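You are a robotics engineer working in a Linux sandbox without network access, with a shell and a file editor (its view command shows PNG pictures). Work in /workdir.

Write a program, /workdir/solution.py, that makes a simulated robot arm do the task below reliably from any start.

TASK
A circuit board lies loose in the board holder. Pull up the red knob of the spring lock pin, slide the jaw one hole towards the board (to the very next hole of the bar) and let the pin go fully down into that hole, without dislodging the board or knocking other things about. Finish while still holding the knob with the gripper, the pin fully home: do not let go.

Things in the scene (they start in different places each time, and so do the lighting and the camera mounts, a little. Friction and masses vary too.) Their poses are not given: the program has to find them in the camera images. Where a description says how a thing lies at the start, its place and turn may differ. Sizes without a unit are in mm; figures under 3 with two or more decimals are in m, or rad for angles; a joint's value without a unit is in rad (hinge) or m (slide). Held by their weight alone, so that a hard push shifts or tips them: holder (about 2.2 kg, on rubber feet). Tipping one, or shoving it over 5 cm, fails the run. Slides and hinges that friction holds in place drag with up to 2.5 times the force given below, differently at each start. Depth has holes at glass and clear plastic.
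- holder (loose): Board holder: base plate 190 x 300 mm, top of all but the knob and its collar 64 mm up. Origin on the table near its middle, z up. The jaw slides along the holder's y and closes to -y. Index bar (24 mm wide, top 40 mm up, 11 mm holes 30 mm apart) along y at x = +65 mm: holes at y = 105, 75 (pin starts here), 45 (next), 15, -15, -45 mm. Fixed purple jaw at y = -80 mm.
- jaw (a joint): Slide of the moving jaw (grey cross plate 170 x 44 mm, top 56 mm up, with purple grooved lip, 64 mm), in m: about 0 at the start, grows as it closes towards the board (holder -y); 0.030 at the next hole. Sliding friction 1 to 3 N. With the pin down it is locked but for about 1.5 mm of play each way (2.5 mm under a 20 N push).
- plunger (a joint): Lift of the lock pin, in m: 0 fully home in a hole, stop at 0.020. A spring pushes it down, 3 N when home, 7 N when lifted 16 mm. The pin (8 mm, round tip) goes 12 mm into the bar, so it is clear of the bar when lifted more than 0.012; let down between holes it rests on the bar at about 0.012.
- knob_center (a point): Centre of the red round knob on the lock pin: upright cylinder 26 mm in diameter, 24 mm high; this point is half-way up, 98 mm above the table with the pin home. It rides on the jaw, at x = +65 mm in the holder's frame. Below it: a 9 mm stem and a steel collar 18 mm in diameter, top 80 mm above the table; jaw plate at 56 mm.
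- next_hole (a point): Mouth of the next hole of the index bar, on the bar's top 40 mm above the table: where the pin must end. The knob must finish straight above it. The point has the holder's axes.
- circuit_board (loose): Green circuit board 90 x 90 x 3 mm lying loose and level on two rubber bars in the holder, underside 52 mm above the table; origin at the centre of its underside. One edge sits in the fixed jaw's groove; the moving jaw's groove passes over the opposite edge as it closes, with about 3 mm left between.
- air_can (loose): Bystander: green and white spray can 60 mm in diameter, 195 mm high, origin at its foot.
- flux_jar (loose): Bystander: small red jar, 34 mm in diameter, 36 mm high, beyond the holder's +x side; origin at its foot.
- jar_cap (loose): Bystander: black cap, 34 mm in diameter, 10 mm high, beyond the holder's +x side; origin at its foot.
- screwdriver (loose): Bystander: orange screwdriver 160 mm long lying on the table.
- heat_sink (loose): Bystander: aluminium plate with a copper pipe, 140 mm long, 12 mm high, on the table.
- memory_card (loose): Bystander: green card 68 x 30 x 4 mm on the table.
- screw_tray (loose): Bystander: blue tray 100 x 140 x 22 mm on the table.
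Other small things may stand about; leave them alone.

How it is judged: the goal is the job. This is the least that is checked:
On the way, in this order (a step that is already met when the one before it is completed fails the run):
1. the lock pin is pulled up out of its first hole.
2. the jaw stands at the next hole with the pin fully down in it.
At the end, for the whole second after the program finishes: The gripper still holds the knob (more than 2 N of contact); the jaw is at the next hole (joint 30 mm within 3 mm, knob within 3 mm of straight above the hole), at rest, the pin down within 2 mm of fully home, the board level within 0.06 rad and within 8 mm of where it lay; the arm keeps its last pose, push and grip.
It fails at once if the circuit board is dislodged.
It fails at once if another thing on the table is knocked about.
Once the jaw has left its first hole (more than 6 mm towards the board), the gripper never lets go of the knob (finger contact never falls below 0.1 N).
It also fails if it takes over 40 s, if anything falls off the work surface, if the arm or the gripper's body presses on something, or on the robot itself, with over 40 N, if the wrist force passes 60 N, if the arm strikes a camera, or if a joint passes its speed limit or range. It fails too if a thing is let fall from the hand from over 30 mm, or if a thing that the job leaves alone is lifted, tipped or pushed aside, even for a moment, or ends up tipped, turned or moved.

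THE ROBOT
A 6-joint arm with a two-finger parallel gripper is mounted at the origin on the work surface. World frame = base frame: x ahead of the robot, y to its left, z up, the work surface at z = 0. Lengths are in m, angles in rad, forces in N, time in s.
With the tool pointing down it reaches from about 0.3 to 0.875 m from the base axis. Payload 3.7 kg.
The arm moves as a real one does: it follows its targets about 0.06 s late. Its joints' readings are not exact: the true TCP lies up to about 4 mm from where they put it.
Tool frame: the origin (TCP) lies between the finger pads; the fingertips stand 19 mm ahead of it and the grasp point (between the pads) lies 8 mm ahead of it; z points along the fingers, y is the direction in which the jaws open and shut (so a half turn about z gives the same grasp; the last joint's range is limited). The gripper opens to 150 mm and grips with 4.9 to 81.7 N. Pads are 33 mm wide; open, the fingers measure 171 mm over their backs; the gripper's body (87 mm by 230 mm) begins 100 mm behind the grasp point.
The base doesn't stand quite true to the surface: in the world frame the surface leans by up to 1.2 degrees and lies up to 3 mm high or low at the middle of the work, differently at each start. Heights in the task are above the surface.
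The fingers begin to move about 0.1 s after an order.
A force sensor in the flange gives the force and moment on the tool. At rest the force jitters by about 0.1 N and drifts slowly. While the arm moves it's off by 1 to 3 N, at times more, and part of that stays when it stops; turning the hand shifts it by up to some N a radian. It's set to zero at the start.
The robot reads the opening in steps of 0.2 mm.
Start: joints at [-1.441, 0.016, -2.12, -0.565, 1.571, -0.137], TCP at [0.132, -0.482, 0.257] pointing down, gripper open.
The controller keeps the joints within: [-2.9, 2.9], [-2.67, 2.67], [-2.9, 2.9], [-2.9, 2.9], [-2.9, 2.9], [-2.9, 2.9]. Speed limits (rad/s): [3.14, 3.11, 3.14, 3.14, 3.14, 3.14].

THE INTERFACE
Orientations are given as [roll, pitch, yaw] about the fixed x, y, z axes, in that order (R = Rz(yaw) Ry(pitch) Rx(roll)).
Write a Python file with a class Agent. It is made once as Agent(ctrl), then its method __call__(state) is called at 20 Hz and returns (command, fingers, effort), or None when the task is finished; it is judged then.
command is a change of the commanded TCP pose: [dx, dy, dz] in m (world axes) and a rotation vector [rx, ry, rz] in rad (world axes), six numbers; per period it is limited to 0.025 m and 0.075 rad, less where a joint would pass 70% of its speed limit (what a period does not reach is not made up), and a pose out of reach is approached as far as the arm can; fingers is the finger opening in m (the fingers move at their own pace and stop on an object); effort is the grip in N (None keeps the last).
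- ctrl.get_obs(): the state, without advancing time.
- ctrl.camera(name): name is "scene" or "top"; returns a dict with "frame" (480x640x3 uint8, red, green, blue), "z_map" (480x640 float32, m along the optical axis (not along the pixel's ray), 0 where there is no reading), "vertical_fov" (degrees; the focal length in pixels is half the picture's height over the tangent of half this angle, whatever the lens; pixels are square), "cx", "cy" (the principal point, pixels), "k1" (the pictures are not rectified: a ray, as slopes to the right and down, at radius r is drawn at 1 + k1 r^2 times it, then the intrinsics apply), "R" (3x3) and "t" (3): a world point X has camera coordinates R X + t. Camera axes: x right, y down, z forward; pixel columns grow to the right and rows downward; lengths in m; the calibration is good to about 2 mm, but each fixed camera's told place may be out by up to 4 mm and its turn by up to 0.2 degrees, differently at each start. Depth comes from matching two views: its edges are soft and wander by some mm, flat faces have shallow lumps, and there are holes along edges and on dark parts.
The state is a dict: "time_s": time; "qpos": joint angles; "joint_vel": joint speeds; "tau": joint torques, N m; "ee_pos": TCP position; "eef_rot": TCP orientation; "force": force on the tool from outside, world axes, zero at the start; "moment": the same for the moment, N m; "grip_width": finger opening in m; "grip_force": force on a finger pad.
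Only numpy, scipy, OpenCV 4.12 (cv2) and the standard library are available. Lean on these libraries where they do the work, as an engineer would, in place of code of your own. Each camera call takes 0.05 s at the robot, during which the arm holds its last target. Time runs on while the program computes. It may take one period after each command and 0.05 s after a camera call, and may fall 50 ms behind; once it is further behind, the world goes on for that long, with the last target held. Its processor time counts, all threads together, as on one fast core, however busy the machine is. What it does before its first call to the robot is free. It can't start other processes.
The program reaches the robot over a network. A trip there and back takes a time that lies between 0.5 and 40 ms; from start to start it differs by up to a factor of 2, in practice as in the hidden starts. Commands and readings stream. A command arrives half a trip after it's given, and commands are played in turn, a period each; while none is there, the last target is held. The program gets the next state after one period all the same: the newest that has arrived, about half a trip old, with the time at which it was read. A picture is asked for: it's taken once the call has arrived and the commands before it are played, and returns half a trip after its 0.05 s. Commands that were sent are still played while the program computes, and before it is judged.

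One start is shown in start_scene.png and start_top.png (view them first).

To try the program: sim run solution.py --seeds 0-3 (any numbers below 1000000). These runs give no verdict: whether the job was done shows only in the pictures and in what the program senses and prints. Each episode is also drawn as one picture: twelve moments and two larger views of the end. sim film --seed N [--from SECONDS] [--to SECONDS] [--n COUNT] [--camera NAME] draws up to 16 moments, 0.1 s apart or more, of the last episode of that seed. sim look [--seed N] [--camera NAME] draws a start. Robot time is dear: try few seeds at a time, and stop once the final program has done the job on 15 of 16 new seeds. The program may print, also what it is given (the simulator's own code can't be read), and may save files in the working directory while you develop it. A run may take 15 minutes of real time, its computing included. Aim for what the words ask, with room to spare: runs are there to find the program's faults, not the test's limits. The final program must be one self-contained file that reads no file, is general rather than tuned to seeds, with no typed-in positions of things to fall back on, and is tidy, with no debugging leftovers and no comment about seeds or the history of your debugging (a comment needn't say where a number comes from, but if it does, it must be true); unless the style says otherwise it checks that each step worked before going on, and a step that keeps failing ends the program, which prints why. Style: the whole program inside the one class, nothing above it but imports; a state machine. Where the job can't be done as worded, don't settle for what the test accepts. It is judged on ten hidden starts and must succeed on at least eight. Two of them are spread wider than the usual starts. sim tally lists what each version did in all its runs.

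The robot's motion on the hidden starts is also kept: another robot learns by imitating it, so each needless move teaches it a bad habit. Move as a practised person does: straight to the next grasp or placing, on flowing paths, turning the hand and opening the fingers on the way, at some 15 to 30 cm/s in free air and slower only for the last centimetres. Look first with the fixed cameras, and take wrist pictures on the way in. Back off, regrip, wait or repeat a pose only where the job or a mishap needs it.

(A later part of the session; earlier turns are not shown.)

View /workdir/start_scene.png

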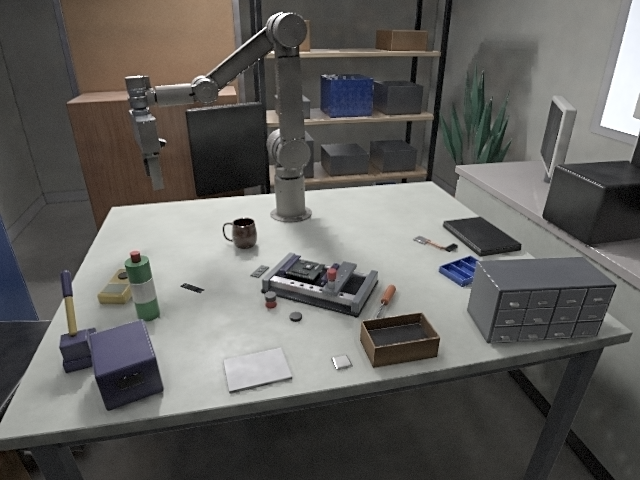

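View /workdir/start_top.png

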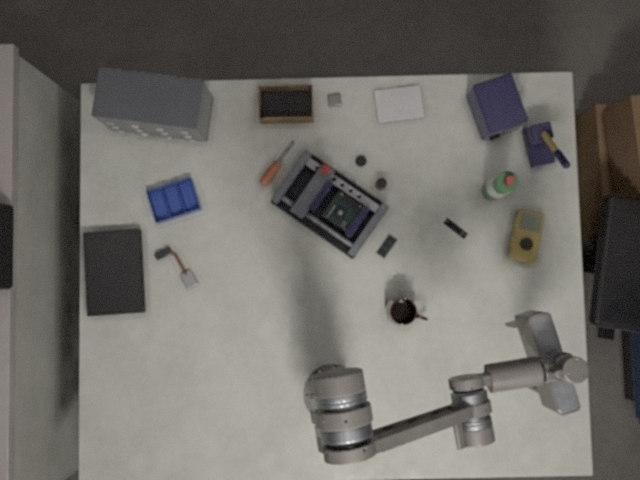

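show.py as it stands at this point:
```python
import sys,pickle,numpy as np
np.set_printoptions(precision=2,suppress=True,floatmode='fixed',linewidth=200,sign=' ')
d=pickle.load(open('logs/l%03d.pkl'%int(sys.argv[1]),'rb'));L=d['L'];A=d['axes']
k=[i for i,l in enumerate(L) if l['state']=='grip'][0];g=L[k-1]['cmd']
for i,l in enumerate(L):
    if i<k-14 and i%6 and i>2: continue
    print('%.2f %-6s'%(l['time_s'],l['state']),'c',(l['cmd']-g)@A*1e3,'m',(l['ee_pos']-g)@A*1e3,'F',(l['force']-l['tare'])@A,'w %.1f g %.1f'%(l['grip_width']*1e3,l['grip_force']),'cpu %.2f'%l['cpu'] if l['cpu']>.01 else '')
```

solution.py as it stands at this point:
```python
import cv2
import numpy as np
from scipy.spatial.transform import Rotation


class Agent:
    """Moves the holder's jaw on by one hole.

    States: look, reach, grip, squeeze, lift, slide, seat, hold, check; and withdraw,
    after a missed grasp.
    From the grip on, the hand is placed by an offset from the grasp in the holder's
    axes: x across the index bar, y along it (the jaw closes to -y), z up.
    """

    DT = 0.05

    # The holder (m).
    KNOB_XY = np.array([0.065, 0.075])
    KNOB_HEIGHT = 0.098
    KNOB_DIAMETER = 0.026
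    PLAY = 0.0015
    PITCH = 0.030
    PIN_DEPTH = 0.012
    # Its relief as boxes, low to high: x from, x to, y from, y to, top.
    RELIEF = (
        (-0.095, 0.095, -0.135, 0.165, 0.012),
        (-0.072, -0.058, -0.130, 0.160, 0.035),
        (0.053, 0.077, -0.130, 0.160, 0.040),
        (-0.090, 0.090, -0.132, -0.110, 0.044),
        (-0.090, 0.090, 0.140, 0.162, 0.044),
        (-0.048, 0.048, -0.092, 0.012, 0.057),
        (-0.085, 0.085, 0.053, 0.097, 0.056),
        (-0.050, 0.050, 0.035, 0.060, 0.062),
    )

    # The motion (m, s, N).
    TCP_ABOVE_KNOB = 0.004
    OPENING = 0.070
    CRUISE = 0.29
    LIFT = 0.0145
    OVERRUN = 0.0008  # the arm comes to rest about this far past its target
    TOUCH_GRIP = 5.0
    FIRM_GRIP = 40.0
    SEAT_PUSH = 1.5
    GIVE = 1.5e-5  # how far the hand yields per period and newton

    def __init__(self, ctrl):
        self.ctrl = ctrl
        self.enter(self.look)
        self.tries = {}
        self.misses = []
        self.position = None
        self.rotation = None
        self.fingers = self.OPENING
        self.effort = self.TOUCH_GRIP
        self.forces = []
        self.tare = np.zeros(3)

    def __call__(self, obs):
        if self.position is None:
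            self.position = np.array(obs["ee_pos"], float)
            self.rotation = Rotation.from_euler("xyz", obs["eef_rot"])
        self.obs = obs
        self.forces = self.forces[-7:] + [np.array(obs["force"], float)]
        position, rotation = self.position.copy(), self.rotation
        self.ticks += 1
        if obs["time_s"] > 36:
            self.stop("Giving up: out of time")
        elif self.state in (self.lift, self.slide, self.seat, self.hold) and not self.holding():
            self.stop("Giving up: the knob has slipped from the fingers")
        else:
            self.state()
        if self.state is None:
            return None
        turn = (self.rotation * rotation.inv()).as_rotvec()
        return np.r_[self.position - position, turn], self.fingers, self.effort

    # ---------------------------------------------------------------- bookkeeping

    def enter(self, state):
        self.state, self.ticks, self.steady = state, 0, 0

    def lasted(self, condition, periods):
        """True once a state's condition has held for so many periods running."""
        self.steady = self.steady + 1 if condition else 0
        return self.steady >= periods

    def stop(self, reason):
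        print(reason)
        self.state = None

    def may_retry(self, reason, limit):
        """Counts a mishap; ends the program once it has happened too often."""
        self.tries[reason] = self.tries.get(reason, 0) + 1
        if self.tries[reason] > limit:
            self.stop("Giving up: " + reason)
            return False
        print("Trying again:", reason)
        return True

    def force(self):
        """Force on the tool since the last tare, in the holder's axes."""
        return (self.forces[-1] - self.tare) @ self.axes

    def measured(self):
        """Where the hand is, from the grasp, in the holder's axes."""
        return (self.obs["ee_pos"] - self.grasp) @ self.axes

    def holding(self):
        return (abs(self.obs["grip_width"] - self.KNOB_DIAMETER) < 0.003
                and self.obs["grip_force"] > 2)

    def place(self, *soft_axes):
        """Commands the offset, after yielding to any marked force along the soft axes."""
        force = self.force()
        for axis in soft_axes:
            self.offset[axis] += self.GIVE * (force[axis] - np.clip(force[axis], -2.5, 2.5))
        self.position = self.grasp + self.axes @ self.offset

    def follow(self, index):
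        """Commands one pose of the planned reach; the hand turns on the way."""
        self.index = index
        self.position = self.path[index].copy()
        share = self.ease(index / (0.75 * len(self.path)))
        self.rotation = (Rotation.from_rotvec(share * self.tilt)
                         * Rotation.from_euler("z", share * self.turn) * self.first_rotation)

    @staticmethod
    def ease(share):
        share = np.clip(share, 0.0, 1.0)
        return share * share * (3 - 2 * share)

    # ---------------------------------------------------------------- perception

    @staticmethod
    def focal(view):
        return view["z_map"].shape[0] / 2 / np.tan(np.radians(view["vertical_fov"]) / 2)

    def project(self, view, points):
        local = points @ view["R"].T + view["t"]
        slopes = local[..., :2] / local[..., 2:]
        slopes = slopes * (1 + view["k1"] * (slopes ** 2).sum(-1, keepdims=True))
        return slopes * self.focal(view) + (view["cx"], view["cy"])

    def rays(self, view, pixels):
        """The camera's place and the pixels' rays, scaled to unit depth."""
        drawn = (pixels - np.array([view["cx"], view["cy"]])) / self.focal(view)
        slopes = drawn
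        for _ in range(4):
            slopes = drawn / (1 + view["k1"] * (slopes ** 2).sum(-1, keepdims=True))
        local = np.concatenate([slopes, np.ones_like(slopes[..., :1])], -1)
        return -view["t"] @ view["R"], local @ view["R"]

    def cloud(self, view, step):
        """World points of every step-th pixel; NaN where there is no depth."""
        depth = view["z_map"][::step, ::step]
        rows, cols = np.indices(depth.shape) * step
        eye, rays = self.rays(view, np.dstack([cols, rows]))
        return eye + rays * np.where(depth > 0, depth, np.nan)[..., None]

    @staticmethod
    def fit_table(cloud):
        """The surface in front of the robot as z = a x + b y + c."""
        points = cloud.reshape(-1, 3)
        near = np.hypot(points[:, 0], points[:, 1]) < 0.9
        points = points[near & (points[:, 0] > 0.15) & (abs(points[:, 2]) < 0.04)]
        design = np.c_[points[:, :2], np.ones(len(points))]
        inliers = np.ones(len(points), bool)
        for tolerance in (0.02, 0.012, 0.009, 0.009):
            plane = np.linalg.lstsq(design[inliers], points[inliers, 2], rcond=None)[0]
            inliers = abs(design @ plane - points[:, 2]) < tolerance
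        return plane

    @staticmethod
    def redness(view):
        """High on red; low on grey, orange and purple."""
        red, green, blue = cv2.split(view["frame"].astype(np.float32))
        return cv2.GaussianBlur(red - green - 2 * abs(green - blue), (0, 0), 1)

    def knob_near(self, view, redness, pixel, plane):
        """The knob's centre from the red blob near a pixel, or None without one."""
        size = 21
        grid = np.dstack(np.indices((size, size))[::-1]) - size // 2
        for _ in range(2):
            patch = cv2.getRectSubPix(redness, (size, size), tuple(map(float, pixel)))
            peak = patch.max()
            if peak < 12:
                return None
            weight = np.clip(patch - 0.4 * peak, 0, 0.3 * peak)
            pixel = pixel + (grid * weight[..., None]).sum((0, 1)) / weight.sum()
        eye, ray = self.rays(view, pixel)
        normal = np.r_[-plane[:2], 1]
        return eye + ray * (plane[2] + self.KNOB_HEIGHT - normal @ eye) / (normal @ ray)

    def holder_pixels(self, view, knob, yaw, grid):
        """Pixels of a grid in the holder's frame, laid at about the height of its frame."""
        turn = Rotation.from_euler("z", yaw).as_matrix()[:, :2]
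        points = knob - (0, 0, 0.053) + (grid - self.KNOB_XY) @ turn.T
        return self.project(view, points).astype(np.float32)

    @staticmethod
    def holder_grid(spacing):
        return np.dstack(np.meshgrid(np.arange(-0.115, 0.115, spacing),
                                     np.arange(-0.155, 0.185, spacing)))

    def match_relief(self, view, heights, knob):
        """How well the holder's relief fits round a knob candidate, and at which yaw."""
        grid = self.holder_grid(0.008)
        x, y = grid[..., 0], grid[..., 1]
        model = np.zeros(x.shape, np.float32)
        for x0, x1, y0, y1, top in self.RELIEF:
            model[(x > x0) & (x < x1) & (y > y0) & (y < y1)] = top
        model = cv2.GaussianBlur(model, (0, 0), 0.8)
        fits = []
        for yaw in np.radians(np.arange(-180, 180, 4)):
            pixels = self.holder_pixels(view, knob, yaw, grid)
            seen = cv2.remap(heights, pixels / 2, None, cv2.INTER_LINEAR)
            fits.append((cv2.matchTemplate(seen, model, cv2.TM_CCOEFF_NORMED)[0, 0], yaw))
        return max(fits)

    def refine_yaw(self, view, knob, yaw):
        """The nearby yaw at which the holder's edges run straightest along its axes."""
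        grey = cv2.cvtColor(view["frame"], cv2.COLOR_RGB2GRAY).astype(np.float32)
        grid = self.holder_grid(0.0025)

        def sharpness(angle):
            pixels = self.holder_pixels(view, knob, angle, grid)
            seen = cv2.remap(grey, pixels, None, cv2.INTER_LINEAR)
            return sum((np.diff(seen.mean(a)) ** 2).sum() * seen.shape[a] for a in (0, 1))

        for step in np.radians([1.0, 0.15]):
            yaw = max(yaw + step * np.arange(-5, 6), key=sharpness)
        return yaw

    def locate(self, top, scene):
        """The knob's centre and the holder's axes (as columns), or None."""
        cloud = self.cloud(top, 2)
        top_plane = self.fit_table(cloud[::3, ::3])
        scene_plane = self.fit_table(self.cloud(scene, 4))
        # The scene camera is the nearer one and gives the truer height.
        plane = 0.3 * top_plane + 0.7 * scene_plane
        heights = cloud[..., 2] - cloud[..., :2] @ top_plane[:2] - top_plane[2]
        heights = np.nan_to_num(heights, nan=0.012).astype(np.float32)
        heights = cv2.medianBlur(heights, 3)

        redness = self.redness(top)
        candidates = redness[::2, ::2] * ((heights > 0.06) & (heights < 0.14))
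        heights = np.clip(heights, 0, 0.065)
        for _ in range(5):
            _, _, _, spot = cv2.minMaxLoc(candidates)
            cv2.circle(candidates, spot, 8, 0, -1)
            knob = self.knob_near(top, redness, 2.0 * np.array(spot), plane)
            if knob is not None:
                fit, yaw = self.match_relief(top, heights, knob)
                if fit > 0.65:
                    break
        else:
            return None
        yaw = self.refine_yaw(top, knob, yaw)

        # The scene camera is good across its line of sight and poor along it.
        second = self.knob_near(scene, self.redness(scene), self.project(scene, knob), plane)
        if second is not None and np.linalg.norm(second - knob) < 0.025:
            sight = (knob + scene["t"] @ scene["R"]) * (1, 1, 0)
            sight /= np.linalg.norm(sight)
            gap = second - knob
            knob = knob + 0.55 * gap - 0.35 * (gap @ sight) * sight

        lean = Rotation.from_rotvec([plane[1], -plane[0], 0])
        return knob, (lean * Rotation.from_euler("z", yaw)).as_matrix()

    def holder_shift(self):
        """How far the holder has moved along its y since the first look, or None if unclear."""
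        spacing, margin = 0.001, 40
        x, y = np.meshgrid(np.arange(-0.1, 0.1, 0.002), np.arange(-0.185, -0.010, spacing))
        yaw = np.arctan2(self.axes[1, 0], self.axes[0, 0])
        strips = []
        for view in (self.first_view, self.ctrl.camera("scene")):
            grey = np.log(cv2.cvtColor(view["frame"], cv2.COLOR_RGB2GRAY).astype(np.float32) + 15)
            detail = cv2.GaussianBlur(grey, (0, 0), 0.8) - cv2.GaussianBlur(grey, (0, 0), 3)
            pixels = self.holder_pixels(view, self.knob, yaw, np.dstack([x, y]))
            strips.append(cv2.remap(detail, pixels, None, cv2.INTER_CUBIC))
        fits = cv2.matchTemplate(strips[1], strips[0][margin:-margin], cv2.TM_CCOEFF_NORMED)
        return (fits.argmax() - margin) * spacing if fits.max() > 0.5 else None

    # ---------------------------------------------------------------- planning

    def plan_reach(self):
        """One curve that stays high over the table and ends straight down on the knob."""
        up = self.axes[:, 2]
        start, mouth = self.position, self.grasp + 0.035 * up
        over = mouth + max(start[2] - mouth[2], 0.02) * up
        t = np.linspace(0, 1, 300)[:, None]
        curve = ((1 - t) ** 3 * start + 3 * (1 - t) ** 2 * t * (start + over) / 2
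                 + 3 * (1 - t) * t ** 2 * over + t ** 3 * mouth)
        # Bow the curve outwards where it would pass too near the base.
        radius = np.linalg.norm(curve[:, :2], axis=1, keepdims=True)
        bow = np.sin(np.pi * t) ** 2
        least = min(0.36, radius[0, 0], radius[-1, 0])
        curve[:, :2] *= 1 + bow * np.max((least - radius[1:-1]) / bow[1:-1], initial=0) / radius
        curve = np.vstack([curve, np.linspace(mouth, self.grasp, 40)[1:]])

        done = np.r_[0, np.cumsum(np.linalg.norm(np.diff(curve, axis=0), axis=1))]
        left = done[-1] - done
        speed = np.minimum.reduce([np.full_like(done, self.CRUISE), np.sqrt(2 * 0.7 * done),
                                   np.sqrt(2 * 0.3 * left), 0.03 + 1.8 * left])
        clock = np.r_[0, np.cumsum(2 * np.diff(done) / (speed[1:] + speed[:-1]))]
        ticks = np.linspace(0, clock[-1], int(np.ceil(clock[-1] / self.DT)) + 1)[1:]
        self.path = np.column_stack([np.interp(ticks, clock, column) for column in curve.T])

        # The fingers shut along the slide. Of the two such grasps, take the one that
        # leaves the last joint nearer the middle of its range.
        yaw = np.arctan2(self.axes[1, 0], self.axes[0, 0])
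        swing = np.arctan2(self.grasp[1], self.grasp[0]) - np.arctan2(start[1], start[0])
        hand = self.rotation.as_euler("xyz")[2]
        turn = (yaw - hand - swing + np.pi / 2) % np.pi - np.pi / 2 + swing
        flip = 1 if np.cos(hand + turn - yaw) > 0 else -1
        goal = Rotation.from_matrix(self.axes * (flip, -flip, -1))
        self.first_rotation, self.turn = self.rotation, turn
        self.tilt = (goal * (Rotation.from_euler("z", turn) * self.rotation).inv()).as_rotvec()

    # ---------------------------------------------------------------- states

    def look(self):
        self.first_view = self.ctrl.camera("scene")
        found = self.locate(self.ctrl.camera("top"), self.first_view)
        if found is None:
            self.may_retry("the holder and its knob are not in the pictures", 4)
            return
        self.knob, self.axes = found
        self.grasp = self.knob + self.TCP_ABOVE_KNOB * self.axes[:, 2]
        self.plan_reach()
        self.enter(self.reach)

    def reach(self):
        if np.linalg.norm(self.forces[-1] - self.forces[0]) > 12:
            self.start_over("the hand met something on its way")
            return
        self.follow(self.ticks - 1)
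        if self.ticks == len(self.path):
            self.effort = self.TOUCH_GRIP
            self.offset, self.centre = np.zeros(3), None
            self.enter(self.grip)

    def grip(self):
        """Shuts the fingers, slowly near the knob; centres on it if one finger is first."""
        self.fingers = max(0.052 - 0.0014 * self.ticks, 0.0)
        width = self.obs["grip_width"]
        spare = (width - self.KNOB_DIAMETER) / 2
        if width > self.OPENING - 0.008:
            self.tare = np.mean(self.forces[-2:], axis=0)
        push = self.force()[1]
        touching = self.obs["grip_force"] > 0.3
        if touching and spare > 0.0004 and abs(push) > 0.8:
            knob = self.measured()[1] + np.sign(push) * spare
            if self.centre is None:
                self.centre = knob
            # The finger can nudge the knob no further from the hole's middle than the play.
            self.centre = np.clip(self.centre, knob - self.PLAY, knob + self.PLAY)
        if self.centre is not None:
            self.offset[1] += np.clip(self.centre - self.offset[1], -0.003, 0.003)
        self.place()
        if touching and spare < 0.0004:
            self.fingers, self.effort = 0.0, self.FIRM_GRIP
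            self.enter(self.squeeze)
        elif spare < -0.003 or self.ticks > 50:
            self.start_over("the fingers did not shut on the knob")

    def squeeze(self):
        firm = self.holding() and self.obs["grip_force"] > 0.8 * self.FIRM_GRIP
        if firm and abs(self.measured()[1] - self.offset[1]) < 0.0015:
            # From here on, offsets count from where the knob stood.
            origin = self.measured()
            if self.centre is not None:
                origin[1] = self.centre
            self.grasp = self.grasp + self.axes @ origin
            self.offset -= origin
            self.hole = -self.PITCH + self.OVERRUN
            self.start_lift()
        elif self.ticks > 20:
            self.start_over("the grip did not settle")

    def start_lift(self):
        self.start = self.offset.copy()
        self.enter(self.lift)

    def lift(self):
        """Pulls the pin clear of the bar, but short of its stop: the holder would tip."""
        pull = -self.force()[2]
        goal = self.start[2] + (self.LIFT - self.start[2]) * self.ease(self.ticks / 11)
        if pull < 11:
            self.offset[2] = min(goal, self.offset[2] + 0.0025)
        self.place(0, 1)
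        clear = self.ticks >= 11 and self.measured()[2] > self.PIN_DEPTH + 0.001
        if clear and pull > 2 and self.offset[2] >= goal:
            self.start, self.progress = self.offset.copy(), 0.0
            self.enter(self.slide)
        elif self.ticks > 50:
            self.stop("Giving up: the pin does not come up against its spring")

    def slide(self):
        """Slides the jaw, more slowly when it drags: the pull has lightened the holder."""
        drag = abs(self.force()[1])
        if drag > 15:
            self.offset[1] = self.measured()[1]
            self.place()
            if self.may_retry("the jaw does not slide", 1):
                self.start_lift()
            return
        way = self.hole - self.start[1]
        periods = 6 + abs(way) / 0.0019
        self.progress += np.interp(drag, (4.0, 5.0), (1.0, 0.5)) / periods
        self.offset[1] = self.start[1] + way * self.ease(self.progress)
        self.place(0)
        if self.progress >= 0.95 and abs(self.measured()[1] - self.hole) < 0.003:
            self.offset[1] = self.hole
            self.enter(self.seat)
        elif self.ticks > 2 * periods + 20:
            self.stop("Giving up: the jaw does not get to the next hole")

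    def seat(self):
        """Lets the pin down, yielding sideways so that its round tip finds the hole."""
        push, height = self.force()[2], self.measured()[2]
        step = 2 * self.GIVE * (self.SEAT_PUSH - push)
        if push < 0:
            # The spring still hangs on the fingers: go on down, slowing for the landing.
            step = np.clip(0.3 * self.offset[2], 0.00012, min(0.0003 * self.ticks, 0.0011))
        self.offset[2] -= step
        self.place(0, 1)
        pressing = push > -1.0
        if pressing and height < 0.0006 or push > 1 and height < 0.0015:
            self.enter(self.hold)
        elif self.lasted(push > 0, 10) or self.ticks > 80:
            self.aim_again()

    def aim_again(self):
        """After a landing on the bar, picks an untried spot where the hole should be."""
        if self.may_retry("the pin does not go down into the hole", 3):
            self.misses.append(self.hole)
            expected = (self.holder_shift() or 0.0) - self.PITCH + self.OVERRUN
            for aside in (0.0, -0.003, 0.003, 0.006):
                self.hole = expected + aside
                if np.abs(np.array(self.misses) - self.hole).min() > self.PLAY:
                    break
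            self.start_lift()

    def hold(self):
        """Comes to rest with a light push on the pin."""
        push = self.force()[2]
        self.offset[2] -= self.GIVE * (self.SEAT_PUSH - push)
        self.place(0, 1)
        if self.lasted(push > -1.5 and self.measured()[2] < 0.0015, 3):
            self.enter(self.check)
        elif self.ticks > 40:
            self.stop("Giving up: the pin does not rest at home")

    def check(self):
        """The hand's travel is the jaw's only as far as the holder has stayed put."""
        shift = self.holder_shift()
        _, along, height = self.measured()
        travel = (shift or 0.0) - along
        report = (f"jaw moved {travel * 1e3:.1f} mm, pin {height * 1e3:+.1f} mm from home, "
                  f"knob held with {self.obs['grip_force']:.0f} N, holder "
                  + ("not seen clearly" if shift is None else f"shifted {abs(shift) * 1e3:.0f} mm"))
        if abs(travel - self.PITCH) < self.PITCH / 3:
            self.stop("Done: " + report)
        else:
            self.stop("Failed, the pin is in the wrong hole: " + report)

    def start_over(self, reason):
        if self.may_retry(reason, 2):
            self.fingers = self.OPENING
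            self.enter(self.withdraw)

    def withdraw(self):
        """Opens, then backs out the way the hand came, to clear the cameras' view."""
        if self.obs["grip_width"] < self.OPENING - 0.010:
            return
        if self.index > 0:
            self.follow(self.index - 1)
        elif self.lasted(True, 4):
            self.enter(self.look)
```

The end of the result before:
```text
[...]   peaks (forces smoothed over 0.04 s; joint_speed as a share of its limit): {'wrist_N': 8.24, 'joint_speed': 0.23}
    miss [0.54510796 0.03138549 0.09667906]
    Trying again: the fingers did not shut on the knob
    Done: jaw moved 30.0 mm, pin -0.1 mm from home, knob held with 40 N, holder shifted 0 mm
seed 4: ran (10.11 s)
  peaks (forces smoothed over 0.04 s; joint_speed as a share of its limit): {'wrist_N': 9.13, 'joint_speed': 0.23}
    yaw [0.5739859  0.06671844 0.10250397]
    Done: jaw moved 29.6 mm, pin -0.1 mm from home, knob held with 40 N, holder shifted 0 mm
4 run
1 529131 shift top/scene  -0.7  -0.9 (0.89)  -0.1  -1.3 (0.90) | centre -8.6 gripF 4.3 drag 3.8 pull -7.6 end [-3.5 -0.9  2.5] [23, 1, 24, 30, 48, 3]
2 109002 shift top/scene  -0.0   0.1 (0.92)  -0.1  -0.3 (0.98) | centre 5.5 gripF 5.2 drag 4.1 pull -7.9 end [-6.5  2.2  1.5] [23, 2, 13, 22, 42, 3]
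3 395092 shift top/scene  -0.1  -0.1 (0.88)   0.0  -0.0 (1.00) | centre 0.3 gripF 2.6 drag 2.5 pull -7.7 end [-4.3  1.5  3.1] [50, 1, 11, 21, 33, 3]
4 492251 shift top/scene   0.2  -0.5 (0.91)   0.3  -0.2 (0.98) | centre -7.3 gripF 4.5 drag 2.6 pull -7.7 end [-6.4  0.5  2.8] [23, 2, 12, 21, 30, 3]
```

```bash
cd /workdir; python3 show.py 109002 | grep -E 'seat|hold|check' | awk 'NR%2==0'; echo; python3 show.py 395092 | grep -E 'seat|hold|check'| awk 'NR%2==0'
```

```text
6.87 seat   c [  0.79 -23.63  15.00] m [  0.14 -23.70  15.85] F [-2.33  3.79 -7.36] w 25.0 g 40.0 
6.97 seat   c [  0.74 -23.59  13.00] m [  0.18 -24.16  15.88] F [-4.99  3.78 -7.70] w 25.0 g 40.0 
7.07 seat   c [  0.67 -23.57  10.80] m [  0.37 -24.28  15.19] F [-4.98  2.91 -7.23] w 25.0 g 40.0 
7.17 seat   c [  0.61 -23.54   8.60] m [  0.39 -24.31  13.07] F [-4.38  3.54 -6.62] w 25.0 g 40.0 
7.27 seat   c [  0.54 -23.51   6.40] m [  0.41 -24.35  10.86] F [-5.16  3.35 -5.51] w 25.0 g 40.0 
7.37 seat   c [  0.44 -23.48   4.20] m [  0.42 -24.37   8.73] F [-5.44  3.95 -5.47] w 25.0 g 40.0 
7.47 seat   c [  0.37 -23.45   2.77] m [  0.42 -24.40   6.62] F [-5.13  3.58 -5.04] w 25.0 g 40.0 
7.57 seat   c [  0.30 -23.41   2.07] m [  0.41 -24.43   4.75] F [-4.95  3.46 -4.41] w 25.0 g 40.0 
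7.67 seat   c [  0.23 -23.39   1.73] m [  0.41 -24.46   3.78] F [-4.81  3.48 -4.43] w 25.0 g 40.0 
7.77 seat   c [  0.16 -23.36   1.49] m [  0.40 -24.46   3.43] F [-4.98  3.40 -4.59] w 25.0 g 40.0 
7.87 seat   c [  0.09 -23.33   1.25] m [  0.40 -24.46   3.27] F [-5.22  3.48 -4.39] w 25.0 g 40.0 
7.97 seat   c [  0.02 -23.31   1.01] m [  0.40 -24.47   3.12] F [-4.58  3.29 -4.21] w 25.0 g 40.0 
8.07 seat   c [ -0.05 -23.29   0.77] m [  0.39 -24.47   2.94] F [-4.64  3.66 -4.06] w 25.0 g 40.0 
8.17 seat   c [ -0.10 -23.26   0.53] m [  0.41 -24.47   2.76] F [-4.24  3.19 -4.13] w 25.0 g 40.0 
8.27 seat   c [ -0.16 -23.23   0.29] m [  0.40 -24.48   2.55] F [-4.52  3.61 -4.10] w 25.0 g 40.0 
8.37 seat   c [ -0.22 -23.20   0.05] m [  0.40 -24.47   2.36] F [-4.34  3.54 -3.98] w 25.0 g 40.0 
8.47 seat   c [ -0.26 -23.17  -0.19] m [  0.38 -24.48   2.15] F [-3.64  3.42 -3.95] w 25.0 g 40.0 
8.57 seat   c [ -0.29 -23.15  -0.43] m [  0.39 -24.49   1.96] F [-3.70  3.25 -4.01] w 25.0 g 40.0 
8.67 seat   c [ -0.33 -23.13  -0.67] m [  0.37 -24.47   1.73] F [-3.69  3.19 -3.85] w 25.0 g 40.0 
8.77 seat   c [ -0.38 -23.11  -0.91] m [  0.38 -24.50   1.53] F [-4.41  3.04 -2.99] w 25.0 g 40.0 
8.87 seat   c [ -0.47 -23.10  -1.06] m [  0.44 -24.49   1.49] F [-6.08  3.12  0.35] w 25.0 g 40.0 
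8.97 hold   c [ -0.60 -23.10  -1.07] m [  0.45 -24.47   1.45] F [-6.79  2.24  1.44] w 25.0 g 40.0 
9.07 check  c [ -0.66 -23.10  -1.07] m [  0.45 -24.48   1.46] F [-6.11  2.10  1.39] w 25.0 g 40.0 cpu 0.03

16.18 seat   c [-35.84 -28.88  14.31] m [-36.17 -29.37  15.73] F [-1.89  1.76 -7.79] w 25.2 g 40.0 
16.27 seat   c [-35.84 -28.88  12.31] m [-36.20 -29.56  15.32] F [-0.59  1.52 -7.12] w 25.2 g 40.0 
16.38 seat   c [-35.92 -28.88  10.11] m [-36.09 -29.63  13.75] F [-5.21  1.62 -6.37] w 25.2 g 40.0 
16.48 seat   c [-36.00 -28.88   7.91] m [-36.09 -29.62  11.40] F [-4.65  1.95 -5.84] w 25.2 g 40.0 
16.57 seat   c [-36.06 -28.88   5.71] m [-36.10 -29.65   9.19] F [-4.51  1.95 -5.56] w 25.2 g 40.0 
16.68 seat   c [-36.14 -28.88   3.51] m [-36.09 -29.65   7.10] F [-5.22  1.69 -4.99] w 25.2 g 40.0 
16.77 seat   c [-36.21 -28.88   2.08] m [-36.07 -29.67   5.04] F [-4.86  1.48 -4.70] w 25.2 g 40.0 
16.88 seat   c [-36.26 -28.88   1.38] m [-36.08 -29.64   3.23] F [-4.11  1.84 -4.70] w 25.2 g 40.0 
16.98 seat   c [-36.30 -28.88   1.04] m [-36.11 -29.66   2.36] F [-3.93  1.71 -3.76] w 25.2 g 40.0 
17.07 seat   c [-36.34 -28.88   0.80] m [-36.08 -29.65   2.10] F [-3.79  1.56 -3.48] w 25.2 g 40.0 
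17.18 seat   c [-36.37 -28.88   0.56] m [-36.10 -29.65   1.94] F [-3.29  1.73 -3.72] w 25.2 g 40.0 
17.27 seat   c [-36.39 -28.88   0.32] m [-36.10 -29.65   1.74] F [-2.90  1.00 -3.81] w 25.2 g 40.0 
17.38 seat   c [-36.39 -28.88   0.08] m [-36.10 -29.64   1.48] F [-2.40  0.98 -3.32] w 25.2 g 40.0 
17.48 seat   c [-36.39 -28.88  -0.16] m [-36.11 -29.63   1.22] F [-2.22  0.88 -3.30] w 25.2 g 40.0 
17.57 seat   c [-36.39 -28.88  -0.40] m [-36.12 -29.63   0.96] F [-1.99  0.95 -3.30] w 25.2 g 40.0 
17.68 seat   c [-36.39 -28.88  -0.64] m [-36.11 -29.64   0.72] F [-2.46  0.63 -1.19] w 25.2 g 40.0 
17.77 hold   c [-36.43 -28.88  -0.66] m [-36.05 -29.64   0.66] F [-4.14  1.66  1.92] w 25.2 g 40.0 
17.88 hold   c [-36.49 -28.88  -0.62] m [-36.06 -29.64   0.62] F [-4.29  1.49  3.09] w 25.2 g 40.0
```

```bash
cd /workdir; sed -i 's/np.clip(0.3 \* self.offset\[2\], 0.00012,/np.clip(0.14 * height, 0.00013,/' solution.py; sed -n '1,135p' solution.py; echo ...; sed -n '/- states/,$p' solution.py; sim run solution.py --seeds 100-107 | grep -v printed
```

```text
import cv2
import numpy as np
from scipy.spatial.transform import Rotation


class Agent:
    """Moves the holder's jaw on by one hole.

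    States: look, reach, grip, squeeze, lift, slide, seat, hold, check; and withdraw,
    after a missed grasp.
    From the grip on, the hand is placed by an offset from the grasp in the holder's
    axes: x across the index bar, y along it (the jaw closes to -y), z up.
    """

    DT = 0.05

    # The holder (m).
    KNOB_XY = np.array([0.065, 0.075])
    KNOB_HEIGHT = 0.098
    KNOB_DIAMETER = 0.026
    PLAY = 0.0015
    PITCH = 0.030
    PIN_DEPTH = 0.012
    # Its relief as boxes, low to high: x from, x to, y from, y to, top.
    RELIEF = (
        (-0.095, 0.095, -0.135, 0.165, 0.012),
        (-0.072, -0.058, -0.130, 0.160, 0.035),
        (0.053, 0.077, -0.130, 0.160, 0.040),
        (-0.090, 0.090, -0.132, -0.110, 0.044),
        (-0.090, 0.090, 0.140, 0.162, 0.044),
        (-0.048, 0.048, -0.092, 0.012, 0.057),
        (-0.085, 0.085, 0.053, 0.097, 0.056),
        (-0.050, 0.050, 0.035, 0.060, 0.062),
    )

    # The motion (m, s, N).
    TCP_ABOVE_KNOB = 0.004
    OPENING = 0.070
    CRUISE = 0.29
    LIFT = 0.0145
    OVERRUN = 0.0008  # the arm comes to rest about this far past its target
    TOUCH_GRIP = 5.0
    FIRM_GRIP = 40.0
    SEAT_PUSH = 1.5
    GIVE = 1.5e-5  # how far the hand yields per period and newton

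    def __init__(self, ctrl):
        self.ctrl = ctrl
        self.enter(self.look)
        self.tries = {}
        self.misses = []
        self.position = None
        self.rotation = None
        self.fingers = self.OPENING
        self.effort = self.TOUCH_GRIP
        self.forces = []
        self.tare = np.zeros(3)

    def __call__(self, obs):
        if self.position is None:
            self.position = np.array(obs["ee_pos"], float)
            self.rotation = Rotation.from_euler("xyz", obs["eef_rot"])
        self.obs = obs
        self.forces = self.forces[-7:] + [np.array(obs["force"], float)]
        position, rotation = self.position.copy(), self.rotation
        self.ticks += 1
        if obs["time_s"] > 36:
            self.stop("Giving up: out of time")
        elif self.state in (self.lift, self.slide, self.seat, self.hold) and not self.holding():
            self.stop("Giving up: the knob has slipped from the fingers")
        else:
            self.state()
        if self.state is None:
            return None
        turn = (self.rotation * rotation.inv()).as_rotvec()
        return np.r_[self.position - position, turn], self.fingers, self.effort

    # ---------------------------------------------------------------- bookkeeping

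    def enter(self, state):
        self.state, self.ticks, self.steady = state, 0, 0

    def lasted(self, condition, periods):
        """True once a state's condition has held for so many periods running."""
        self.steady = self.steady + 1 if condition else 0
        return self.steady >= periods

    def stop(self, reason):
        print(reason)
        self.state = None

    def may_retry(self, reason, limit):
        """Counts a mishap; ends the program once it has happened too often."""
        self.tries[reason] = self.tries.get(reason, 0) + 1
        if self.tries[reason] > limit:
            self.stop("Giving up: " + reason)
            return False
        print("Trying again:", reason)
        return True

    def force(self):
        """Force on the tool since the last tare, in the holder's axes."""
        return (self.forces[-1] - self.tare) @ self.axes

    def measured(self):
        """Where the hand is, from the grasp, in the holder's axes."""
        return (self.obs["ee_pos"] - self.grasp) @ self.axes

    def holding(self):
        return (abs(self.obs["grip_width"] - self.KNOB_DIAMETER) < 0.003
                and self.obs["grip_force"] > 2)

    def place(self, *soft_axes):
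        """Commands the offset, after yielding to any marked force along the soft axes."""
        force = self.force()
        for axis in soft_axes:
            self.offset[axis] += self.GIVE * (force[axis] - np.clip(force[axis], -2.5, 2.5))
        self.position = self.grasp + self.axes @ self.offset

    def follow(self, index):
        """Commands one pose of the planned reach; the hand turns on the way."""
        self.index = index
        self.position = self.path[index].copy()
        share = self.ease(index / (0.75 * len(self.path)))
        self.rotation = (Rotation.from_rotvec(share * self.tilt)
                         * Rotation.from_euler("z", share * self.turn) * self.first_rotation)

    @staticmethod
    def ease(share):
        share = np.clip(share, 0.0, 1.0)
        return share * share * (3 - 2 * share)

    # ---------------------------------------------------------------- perception

    @staticmethod
...
    # ---------------------------------------------------------------- states

    def look(self):
        self.first_view = self.ctrl.camera("scene")
        found = self.locate(self.ctrl.camera("top"), self.first_view)
        if found is None:
            self.may_retry("the holder and its knob are not in the pictures", 4)
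            return
        self.knob, self.axes = found
        self.grasp = self.knob + self.TCP_ABOVE_KNOB * self.axes[:, 2]
        self.plan_reach()
        self.enter(self.reach)

    def reach(self):
        if np.linalg.norm(self.forces[-1] - self.forces[0]) > 12:
            self.start_over("the hand met something on its way")
            return
        self.follow(self.ticks - 1)
        if self.ticks == len(self.path):
            self.effort = self.TOUCH_GRIP
            self.offset, self.centre = np.zeros(3), None
            self.enter(self.grip)

    def grip(self):
        """Shuts the fingers, slowly near the knob; centres on it if one finger is first."""
        self.fingers = max(0.052 - 0.0014 * self.ticks, 0.0)
        width = self.obs["grip_width"]
        spare = (width - self.KNOB_DIAMETER) / 2
        if width > self.OPENING - 0.008:
            self.tare = np.mean(self.forces[-2:], axis=0)
        push = self.force()[1]
        touching = self.obs["grip_force"] > 0.3
        if touching and spare > 0.0004 and abs(push) > 0.8:
            knob = self.measured()[1] + np.sign(push) * spare
            if self.centre is None:
                self.centre = knob
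            # The finger can nudge the knob no further from the hole's middle than the play.
            self.centre = np.clip(self.centre, knob - self.PLAY, knob + self.PLAY)
        if self.centre is not None:
            self.offset[1] += np.clip(self.centre - self.offset[1], -0.003, 0.003)
        self.place()
        if touching and spare < 0.0004:
            self.fingers, self.effort = 0.0, self.FIRM_GRIP
            self.enter(self.squeeze)
        elif spare < -0.003 or self.ticks > 50:
            self.start_over("the fingers did not shut on the knob")

    def squeeze(self):
        firm = self.holding() and self.obs["grip_force"] > 0.8 * self.FIRM_GRIP
        if firm and abs(self.measured()[1] - self.offset[1]) < 0.0015:
            # From here on, offsets count from where the knob stood.
            origin = self.measured()
            if self.centre is not None:
                origin[1] = self.centre
            self.grasp = self.grasp + self.axes @ origin
            self.offset -= origin
            self.hole = -self.PITCH + self.OVERRUN
            self.start_lift()
        elif self.ticks > 20:
            self.start_over("the grip did not settle")

    def start_lift(self):
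        self.start = self.offset.copy()
        self.enter(self.lift)

    def lift(self):
        """Pulls the pin clear of the bar, but short of its stop: the holder would tip."""
        pull = -self.force()[2]
        goal = self.start[2] + (self.LIFT - self.start[2]) * self.ease(self.ticks / 11)
        if pull < 11:
            self.offset[2] = min(goal, self.offset[2] + 0.0025)
        self.place(0, 1)
        clear = self.ticks >= 11 and self.measured()[2] > self.PIN_DEPTH + 0.001
        if clear and pull > 2 and self.offset[2] >= goal:
            self.start, self.progress = self.offset.copy(), 0.0
            self.enter(self.slide)
        elif self.ticks > 50:
            self.stop("Giving up: the pin does not come up against its spring")

    def slide(self):
        """Slides the jaw, more slowly when it drags: the pull has lightened the holder."""
        drag = abs(self.force()[1])
        if drag > 15:
            self.offset[1] = self.measured()[1]
            self.place()
            if self.may_retry("the jaw does not slide", 1):
                self.start_lift()
            return
        way = self.hole - self.start[1]
        periods = 6 + abs(way) / 0.0019
        self.progress += np.interp(drag, (4.0, 5.0), (1.0, 0.5)) / periods
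        self.offset[1] = self.start[1] + way * self.ease(self.progress)
        self.place(0)
        if self.progress >= 0.95 and abs(self.measured()[1] - self.hole) < 0.003:
            self.offset[1] = self.hole
            self.enter(self.seat)
        elif self.ticks > 2 * periods + 20:
            self.stop("Giving up: the jaw does not get to the next hole")

    def seat(self):
        """Lets the pin down, yielding sideways so that its round tip finds the hole."""
        push, height = self.force()[2], self.measured()[2]
        step = 2 * self.GIVE * (self.SEAT_PUSH - push)
        if push < 0:
            # The spring still hangs on the fingers: go on down, slowing for the landing.
            step = np.clip(0.14 * height, 0.00013, min(0.0003 * self.ticks, 0.0011))
        self.offset[2] -= step
        self.place(0, 1)
        pressing = push > -1.0
        if pressing and height < 0.0006 or push > 1 and height < 0.0015:
            self.enter(self.hold)
        elif self.lasted(push > 0, 10) or self.ticks > 80:
            self.aim_again()

    def aim_again(self):
        """After a landing on the bar, picks an untried spot where the hole should be."""
        if self.may_retry("the pin does not go down into the hole", 3):
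            self.misses.append(self.hole)
            expected = (self.holder_shift() or 0.0) - self.PITCH + self.OVERRUN
            for aside in (0.0, -0.003, 0.003, 0.006):
                self.hole = expected + aside
                if np.abs(np.array(self.misses) - self.hole).min() > self.PLAY:
                    break
            self.start_lift()

    def hold(self):
        """Comes to rest with a light push on the pin."""
        push = self.force()[2]
        self.offset[2] -= self.GIVE * (self.SEAT_PUSH - push)
        self.place(0, 1)
        if self.lasted(push > -1.5 and self.measured()[2] < 0.0015, 3):
            self.enter(self.check)
        elif self.ticks > 40:
            self.stop("Giving up: the pin does not rest at home")

    def check(self):
        """The hand's travel is the jaw's only as far as the holder has stayed put."""
        shift = self.holder_shift()
        _, along, height = self.measured()
        travel = (shift or 0.0) - along
        report = (f"jaw moved {travel * 1e3:.1f} mm, pin {height * 1e3:+.1f} mm from home, "
                  f"knob held with {self.obs['grip_force']:.0f} N, holder "
                  + ("not seen clearly" if shift is None else f"shifted {abs(shift) * 1e3:.0f} mm"))
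        if abs(travel - self.PITCH) < self.PITCH / 3:
            self.stop("Done: " + report)
        else:
            self.stop("Failed, the pin is in the wrong hole: " + report)

    def start_over(self, reason):
        if self.may_retry(reason, 2):
            self.fingers = self.OPENING
            self.enter(self.withdraw)

    def withdraw(self):
        """Opens, then backs out the way the hand came, to clear the cameras' view."""
        if self.obs["grip_width"] < self.OPENING - 0.010:
            return
        if self.index > 0:
            self.follow(self.index - 1)
        elif self.lasted(True, 4):
            self.enter(self.look)
seed 100: ran (10.17 s)
  peaks (forces smoothed over 0.04 s; joint_speed as a share of its limit): {'wrist_N': 8.27, 'joint_speed': 0.24}
    Done: jaw moved 29.3 mm, pin -0.1 mm from home, knob held with 40 N, holder shifted 0 mm
seed 101: ran (9.52 s)
  peaks (forces smoothed over 0.04 s; joint_speed as a share of its limit): {'wrist_N': 8.68, 'joint_speed': 0.21}
    Done: jaw moved 29.5 mm, pin -0.1 mm from home, knob held with 40 N, holder shifted 0 mm
seed 102: ran (9.86 s)
  peaks (forces smoothed over 0.04 s; joint_speed as a share of its limit): {'wrist_N': 8.39, 'joint_speed': 0.23}
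    Done: jaw moved 29.8 mm, pin -0.1 mm from home, knob held with 40 N, holder shifted 0 mm
seed 103: ran (9.57 s)
  peaks (forces smoothed over 0.04 s; joint_speed as a share of its limit): {'wrist_N': 8.2, 'joint_speed': 0.21}
    Done: jaw moved 30.1 mm, pin -0.0 mm from home, knob held with 40 N, holder shifted 0 mm
seed 104: ran (9.56 s)
  peaks (forces smoothed over 0.04 s; joint_speed as a share of its limit): {'wrist_N': 7.76, 'joint_speed': 0.22}
    Done: jaw moved 29.4 mm, pin -0.2 mm from home, knob held with 40 N, holder shifted 0 mm
seed 105: ran (10.36 s)
  peaks (forces smoothed over 0.04 s; joint_speed as a share of its limit): {'wrist_N': 8.98, 'joint_speed': 0.25}
    Done: jaw moved 29.7 mm, pin -0.1 mm from home, knob held with 40 N, holder shifted 0 mm
seed 106: ran (9.57 s)
  peaks (forces smoothed over 0.04 s; joint_speed as a share of its limit): {'wrist_N': 7.74, 'joint_speed': 0.2}
    Done: jaw moved 29.8 mm, pin +0.0 mm from home, knob held with 40 N, holder shifted 0 mm
seed 107: ran (9.82 s)
  peaks (forces smoothed over 0.04 s; joint_speed as a share of its limit): {'wrist_N': 10.56, 'joint_speed': 0.25}
    Done: jaw moved 29.8 mm, pin -0.2 mm from home, knob held with 40 N, holder shifted 0 mm
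seed 100 drawn, picture: /workdir/pics/film_44_100.png
seed 101 drawn, picture: /workdir/pics/film_44_101.png
seed 102 drawn, picture: /workdir/pics/film_44_102.png
seed 103 drawn, picture: /workdir/pics/film_44_103.png
seed 104 drawn, picture: /workdir/pics/film_44_104.png
seed 105 drawn, picture: /workdir/pics/film_44_105.png
seed 106 drawn, picture: /workdir/pics/film_44_106.png
seed 107 drawn, picture: /workdir/pics/film_44_107.png
8 run
```

```bash
cd /workdir; sim run solution.py --seeds 108-115 | grep -vE 'printed|drawn'; sim tally | tail -8
python3 - <<'E'
import cv2,glob,numpy as np
T=[];S=[]
for s in range(100,116):
    im=cv2.imread(sorted(glob.glob('pics/film_*_%d.png'%s))[-1])
    S.append(cv2.resize(im[845:1025,780:1040],None,fx=1.8,fy=1.8,interpolation=cv2.INTER_CUBIC))
cv2.imwrite('pics/ends.png',np.vstack([np.hstack(S[i:i+4]) for i in range(0,16,4)]))
E
```

View /workdir/pics/ends.png

```text
seed 108: ran (9.72 s)
  peaks (forces smoothed over 0.04 s; joint_speed as a share of its limit): {'wrist_N': 9.38, 'joint_speed': 0.22}
    Done: jaw moved 29.7 mm, pin -0.1 mm from home, knob held with 40 N, holder shifted 0 mm
seed 109: ran (10.06 s)
  peaks (forces smoothed over 0.04 s; joint_speed as a share of its limit): {'wrist_N': 8.24, 'joint_speed': 0.26}
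    Done: jaw moved 29.3 mm, pin -0.1 mm from home, knob held with 40 N, holder shifted 0 mm
seed 110: ran (9.82 s)
  peaks (forces smoothed over 0.04 s; joint_speed as a share of its limit): {'wrist_N': 8.73, 'joint_speed': 0.24}
    Done: jaw moved 29.8 mm, pin +0.0 mm from home, knob held with 40 N, holder shifted 0 mm
seed 111: ran (9.35 s)
  peaks (forces smoothed over 0.04 s; joint_speed as a share of its limit): {'wrist_N': 8.52, 'joint_speed': 0.2}
    Done: jaw moved 29.0 mm, pin +0.4 mm from home, knob held with 40 N, holder shifted 2 mm
seed 112: ran (9.99 s)
  peaks (forces smoothed over 0.04 s; joint_speed as a share of its limit): {'wrist_N': 8.8, 'joint_speed': 0.22}
    Done: jaw moved 29.7 mm, pin -0.1 mm from home, knob held with 40 N, holder shifted 0 mm
seed 113: ran (9.21 s)
  peaks (forces smoothed over 0.04 s; joint_speed as a share of its limit): {'wrist_N': 8.91, 'joint_speed': 0.2}
    Done: jaw moved 29.7 mm, pin -0.0 mm from home, knob held with 40 N, holder shifted 0 mm
seed 114: ran (8.87 s)
  peaks (forces smoothed over 0.04 s; joint_speed as a share of its limit): {'wrist_N': 7.93, 'joint_speed': 0.21}
    Done: jaw moved 30.2 mm, pin -0.0 mm from home, knob held with 40 N, holder shifted 0 mm
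seed 115: ran (9.94 s)
  peaks (forces smoothed over 0.04 s; joint_speed as a share of its limit): {'wrist_N': 8.45, 'joint_speed': 0.21}
    Done: jaw moved 30.1 mm, pin -0.1 mm from home, knob held with 40 N, holder shifted 0 mm
8 run
version 3, dev.py: 1 runs, on seeds 0; peak wrist force 10 N, highest fall 0 mm, largest shift of a thing to be left alone 0 mm
version 4, dev.py: 2 runs, on seeds 1-2; peak wrist force 11 N, highest fall 0 mm, largest shift of a thing to be left alone 8 mm
version 5, dev.py: 3 runs, on seeds 1-3; peak wrist force 10 N, highest fall 0 mm, largest shift of a thing to be left alone 3 mm
version 6, dev.py: 4 runs, on seeds 1-4; peak wrist force 14 N, highest fall 0 mm, largest shift of a thing to be left alone 9 mm
version 7, dev.py: 8 runs, on seeds 1-8; peak wrist force 13 N, highest fall 0 mm, largest shift of a thing to be left alone 1 mm
version 8, dev.py: 2 runs, on seeds 1-2; peak wrist force 12 N, highest fall 0 mm, largest shift of a thing to be left alone 12 mm
version 9, dev.py: 4 runs, on seeds 1-4; peak wrist force 14 N, highest fall 0 mm, largest shift of a thing to be left alone 1 mm
version 10, solution.py as it stands: 16 runs, on seeds 100-115; peak wrist force 11 N, highest fall 0 mm, largest shift of a thing to be left alone 2 mm
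```

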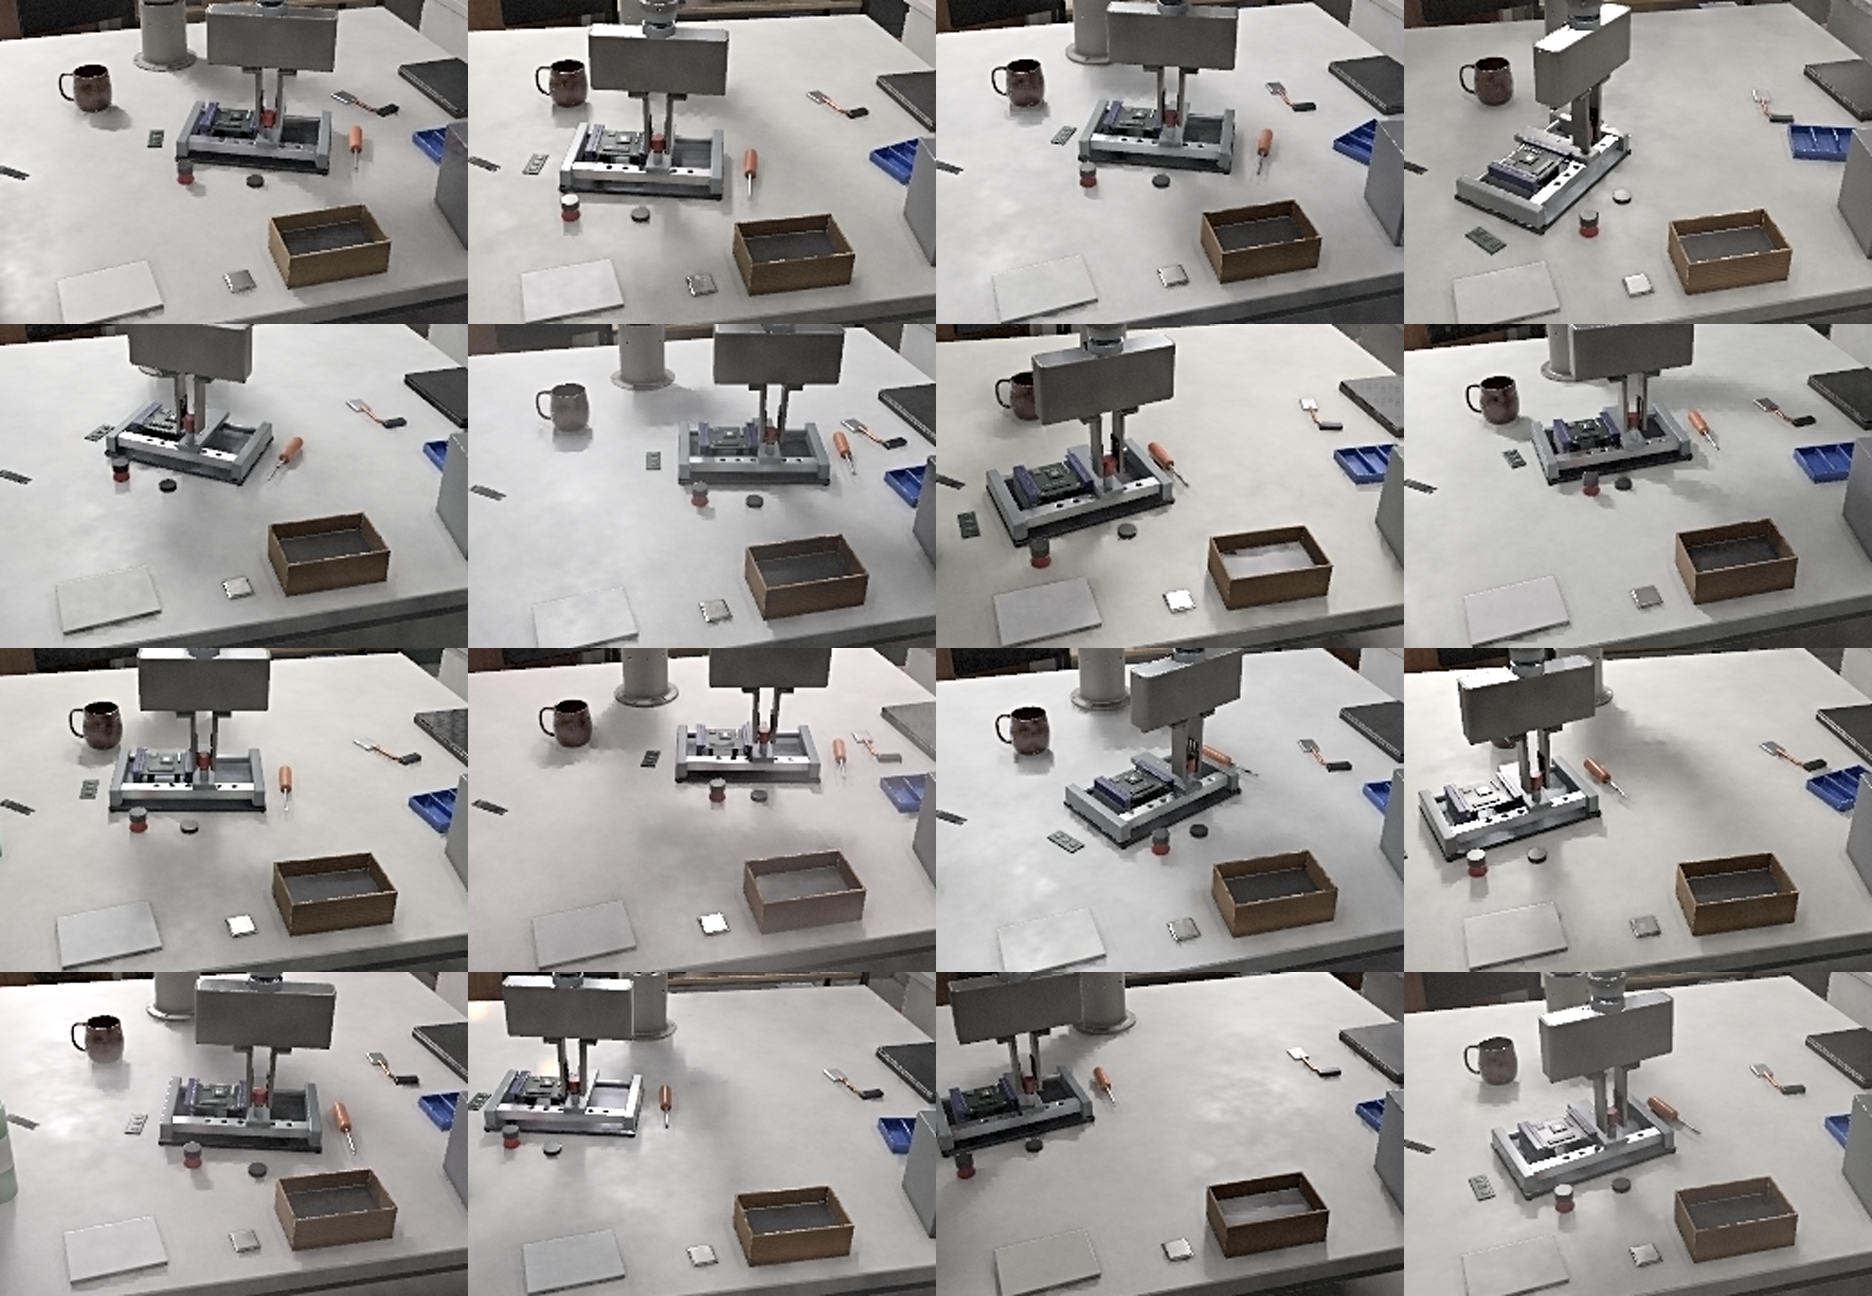

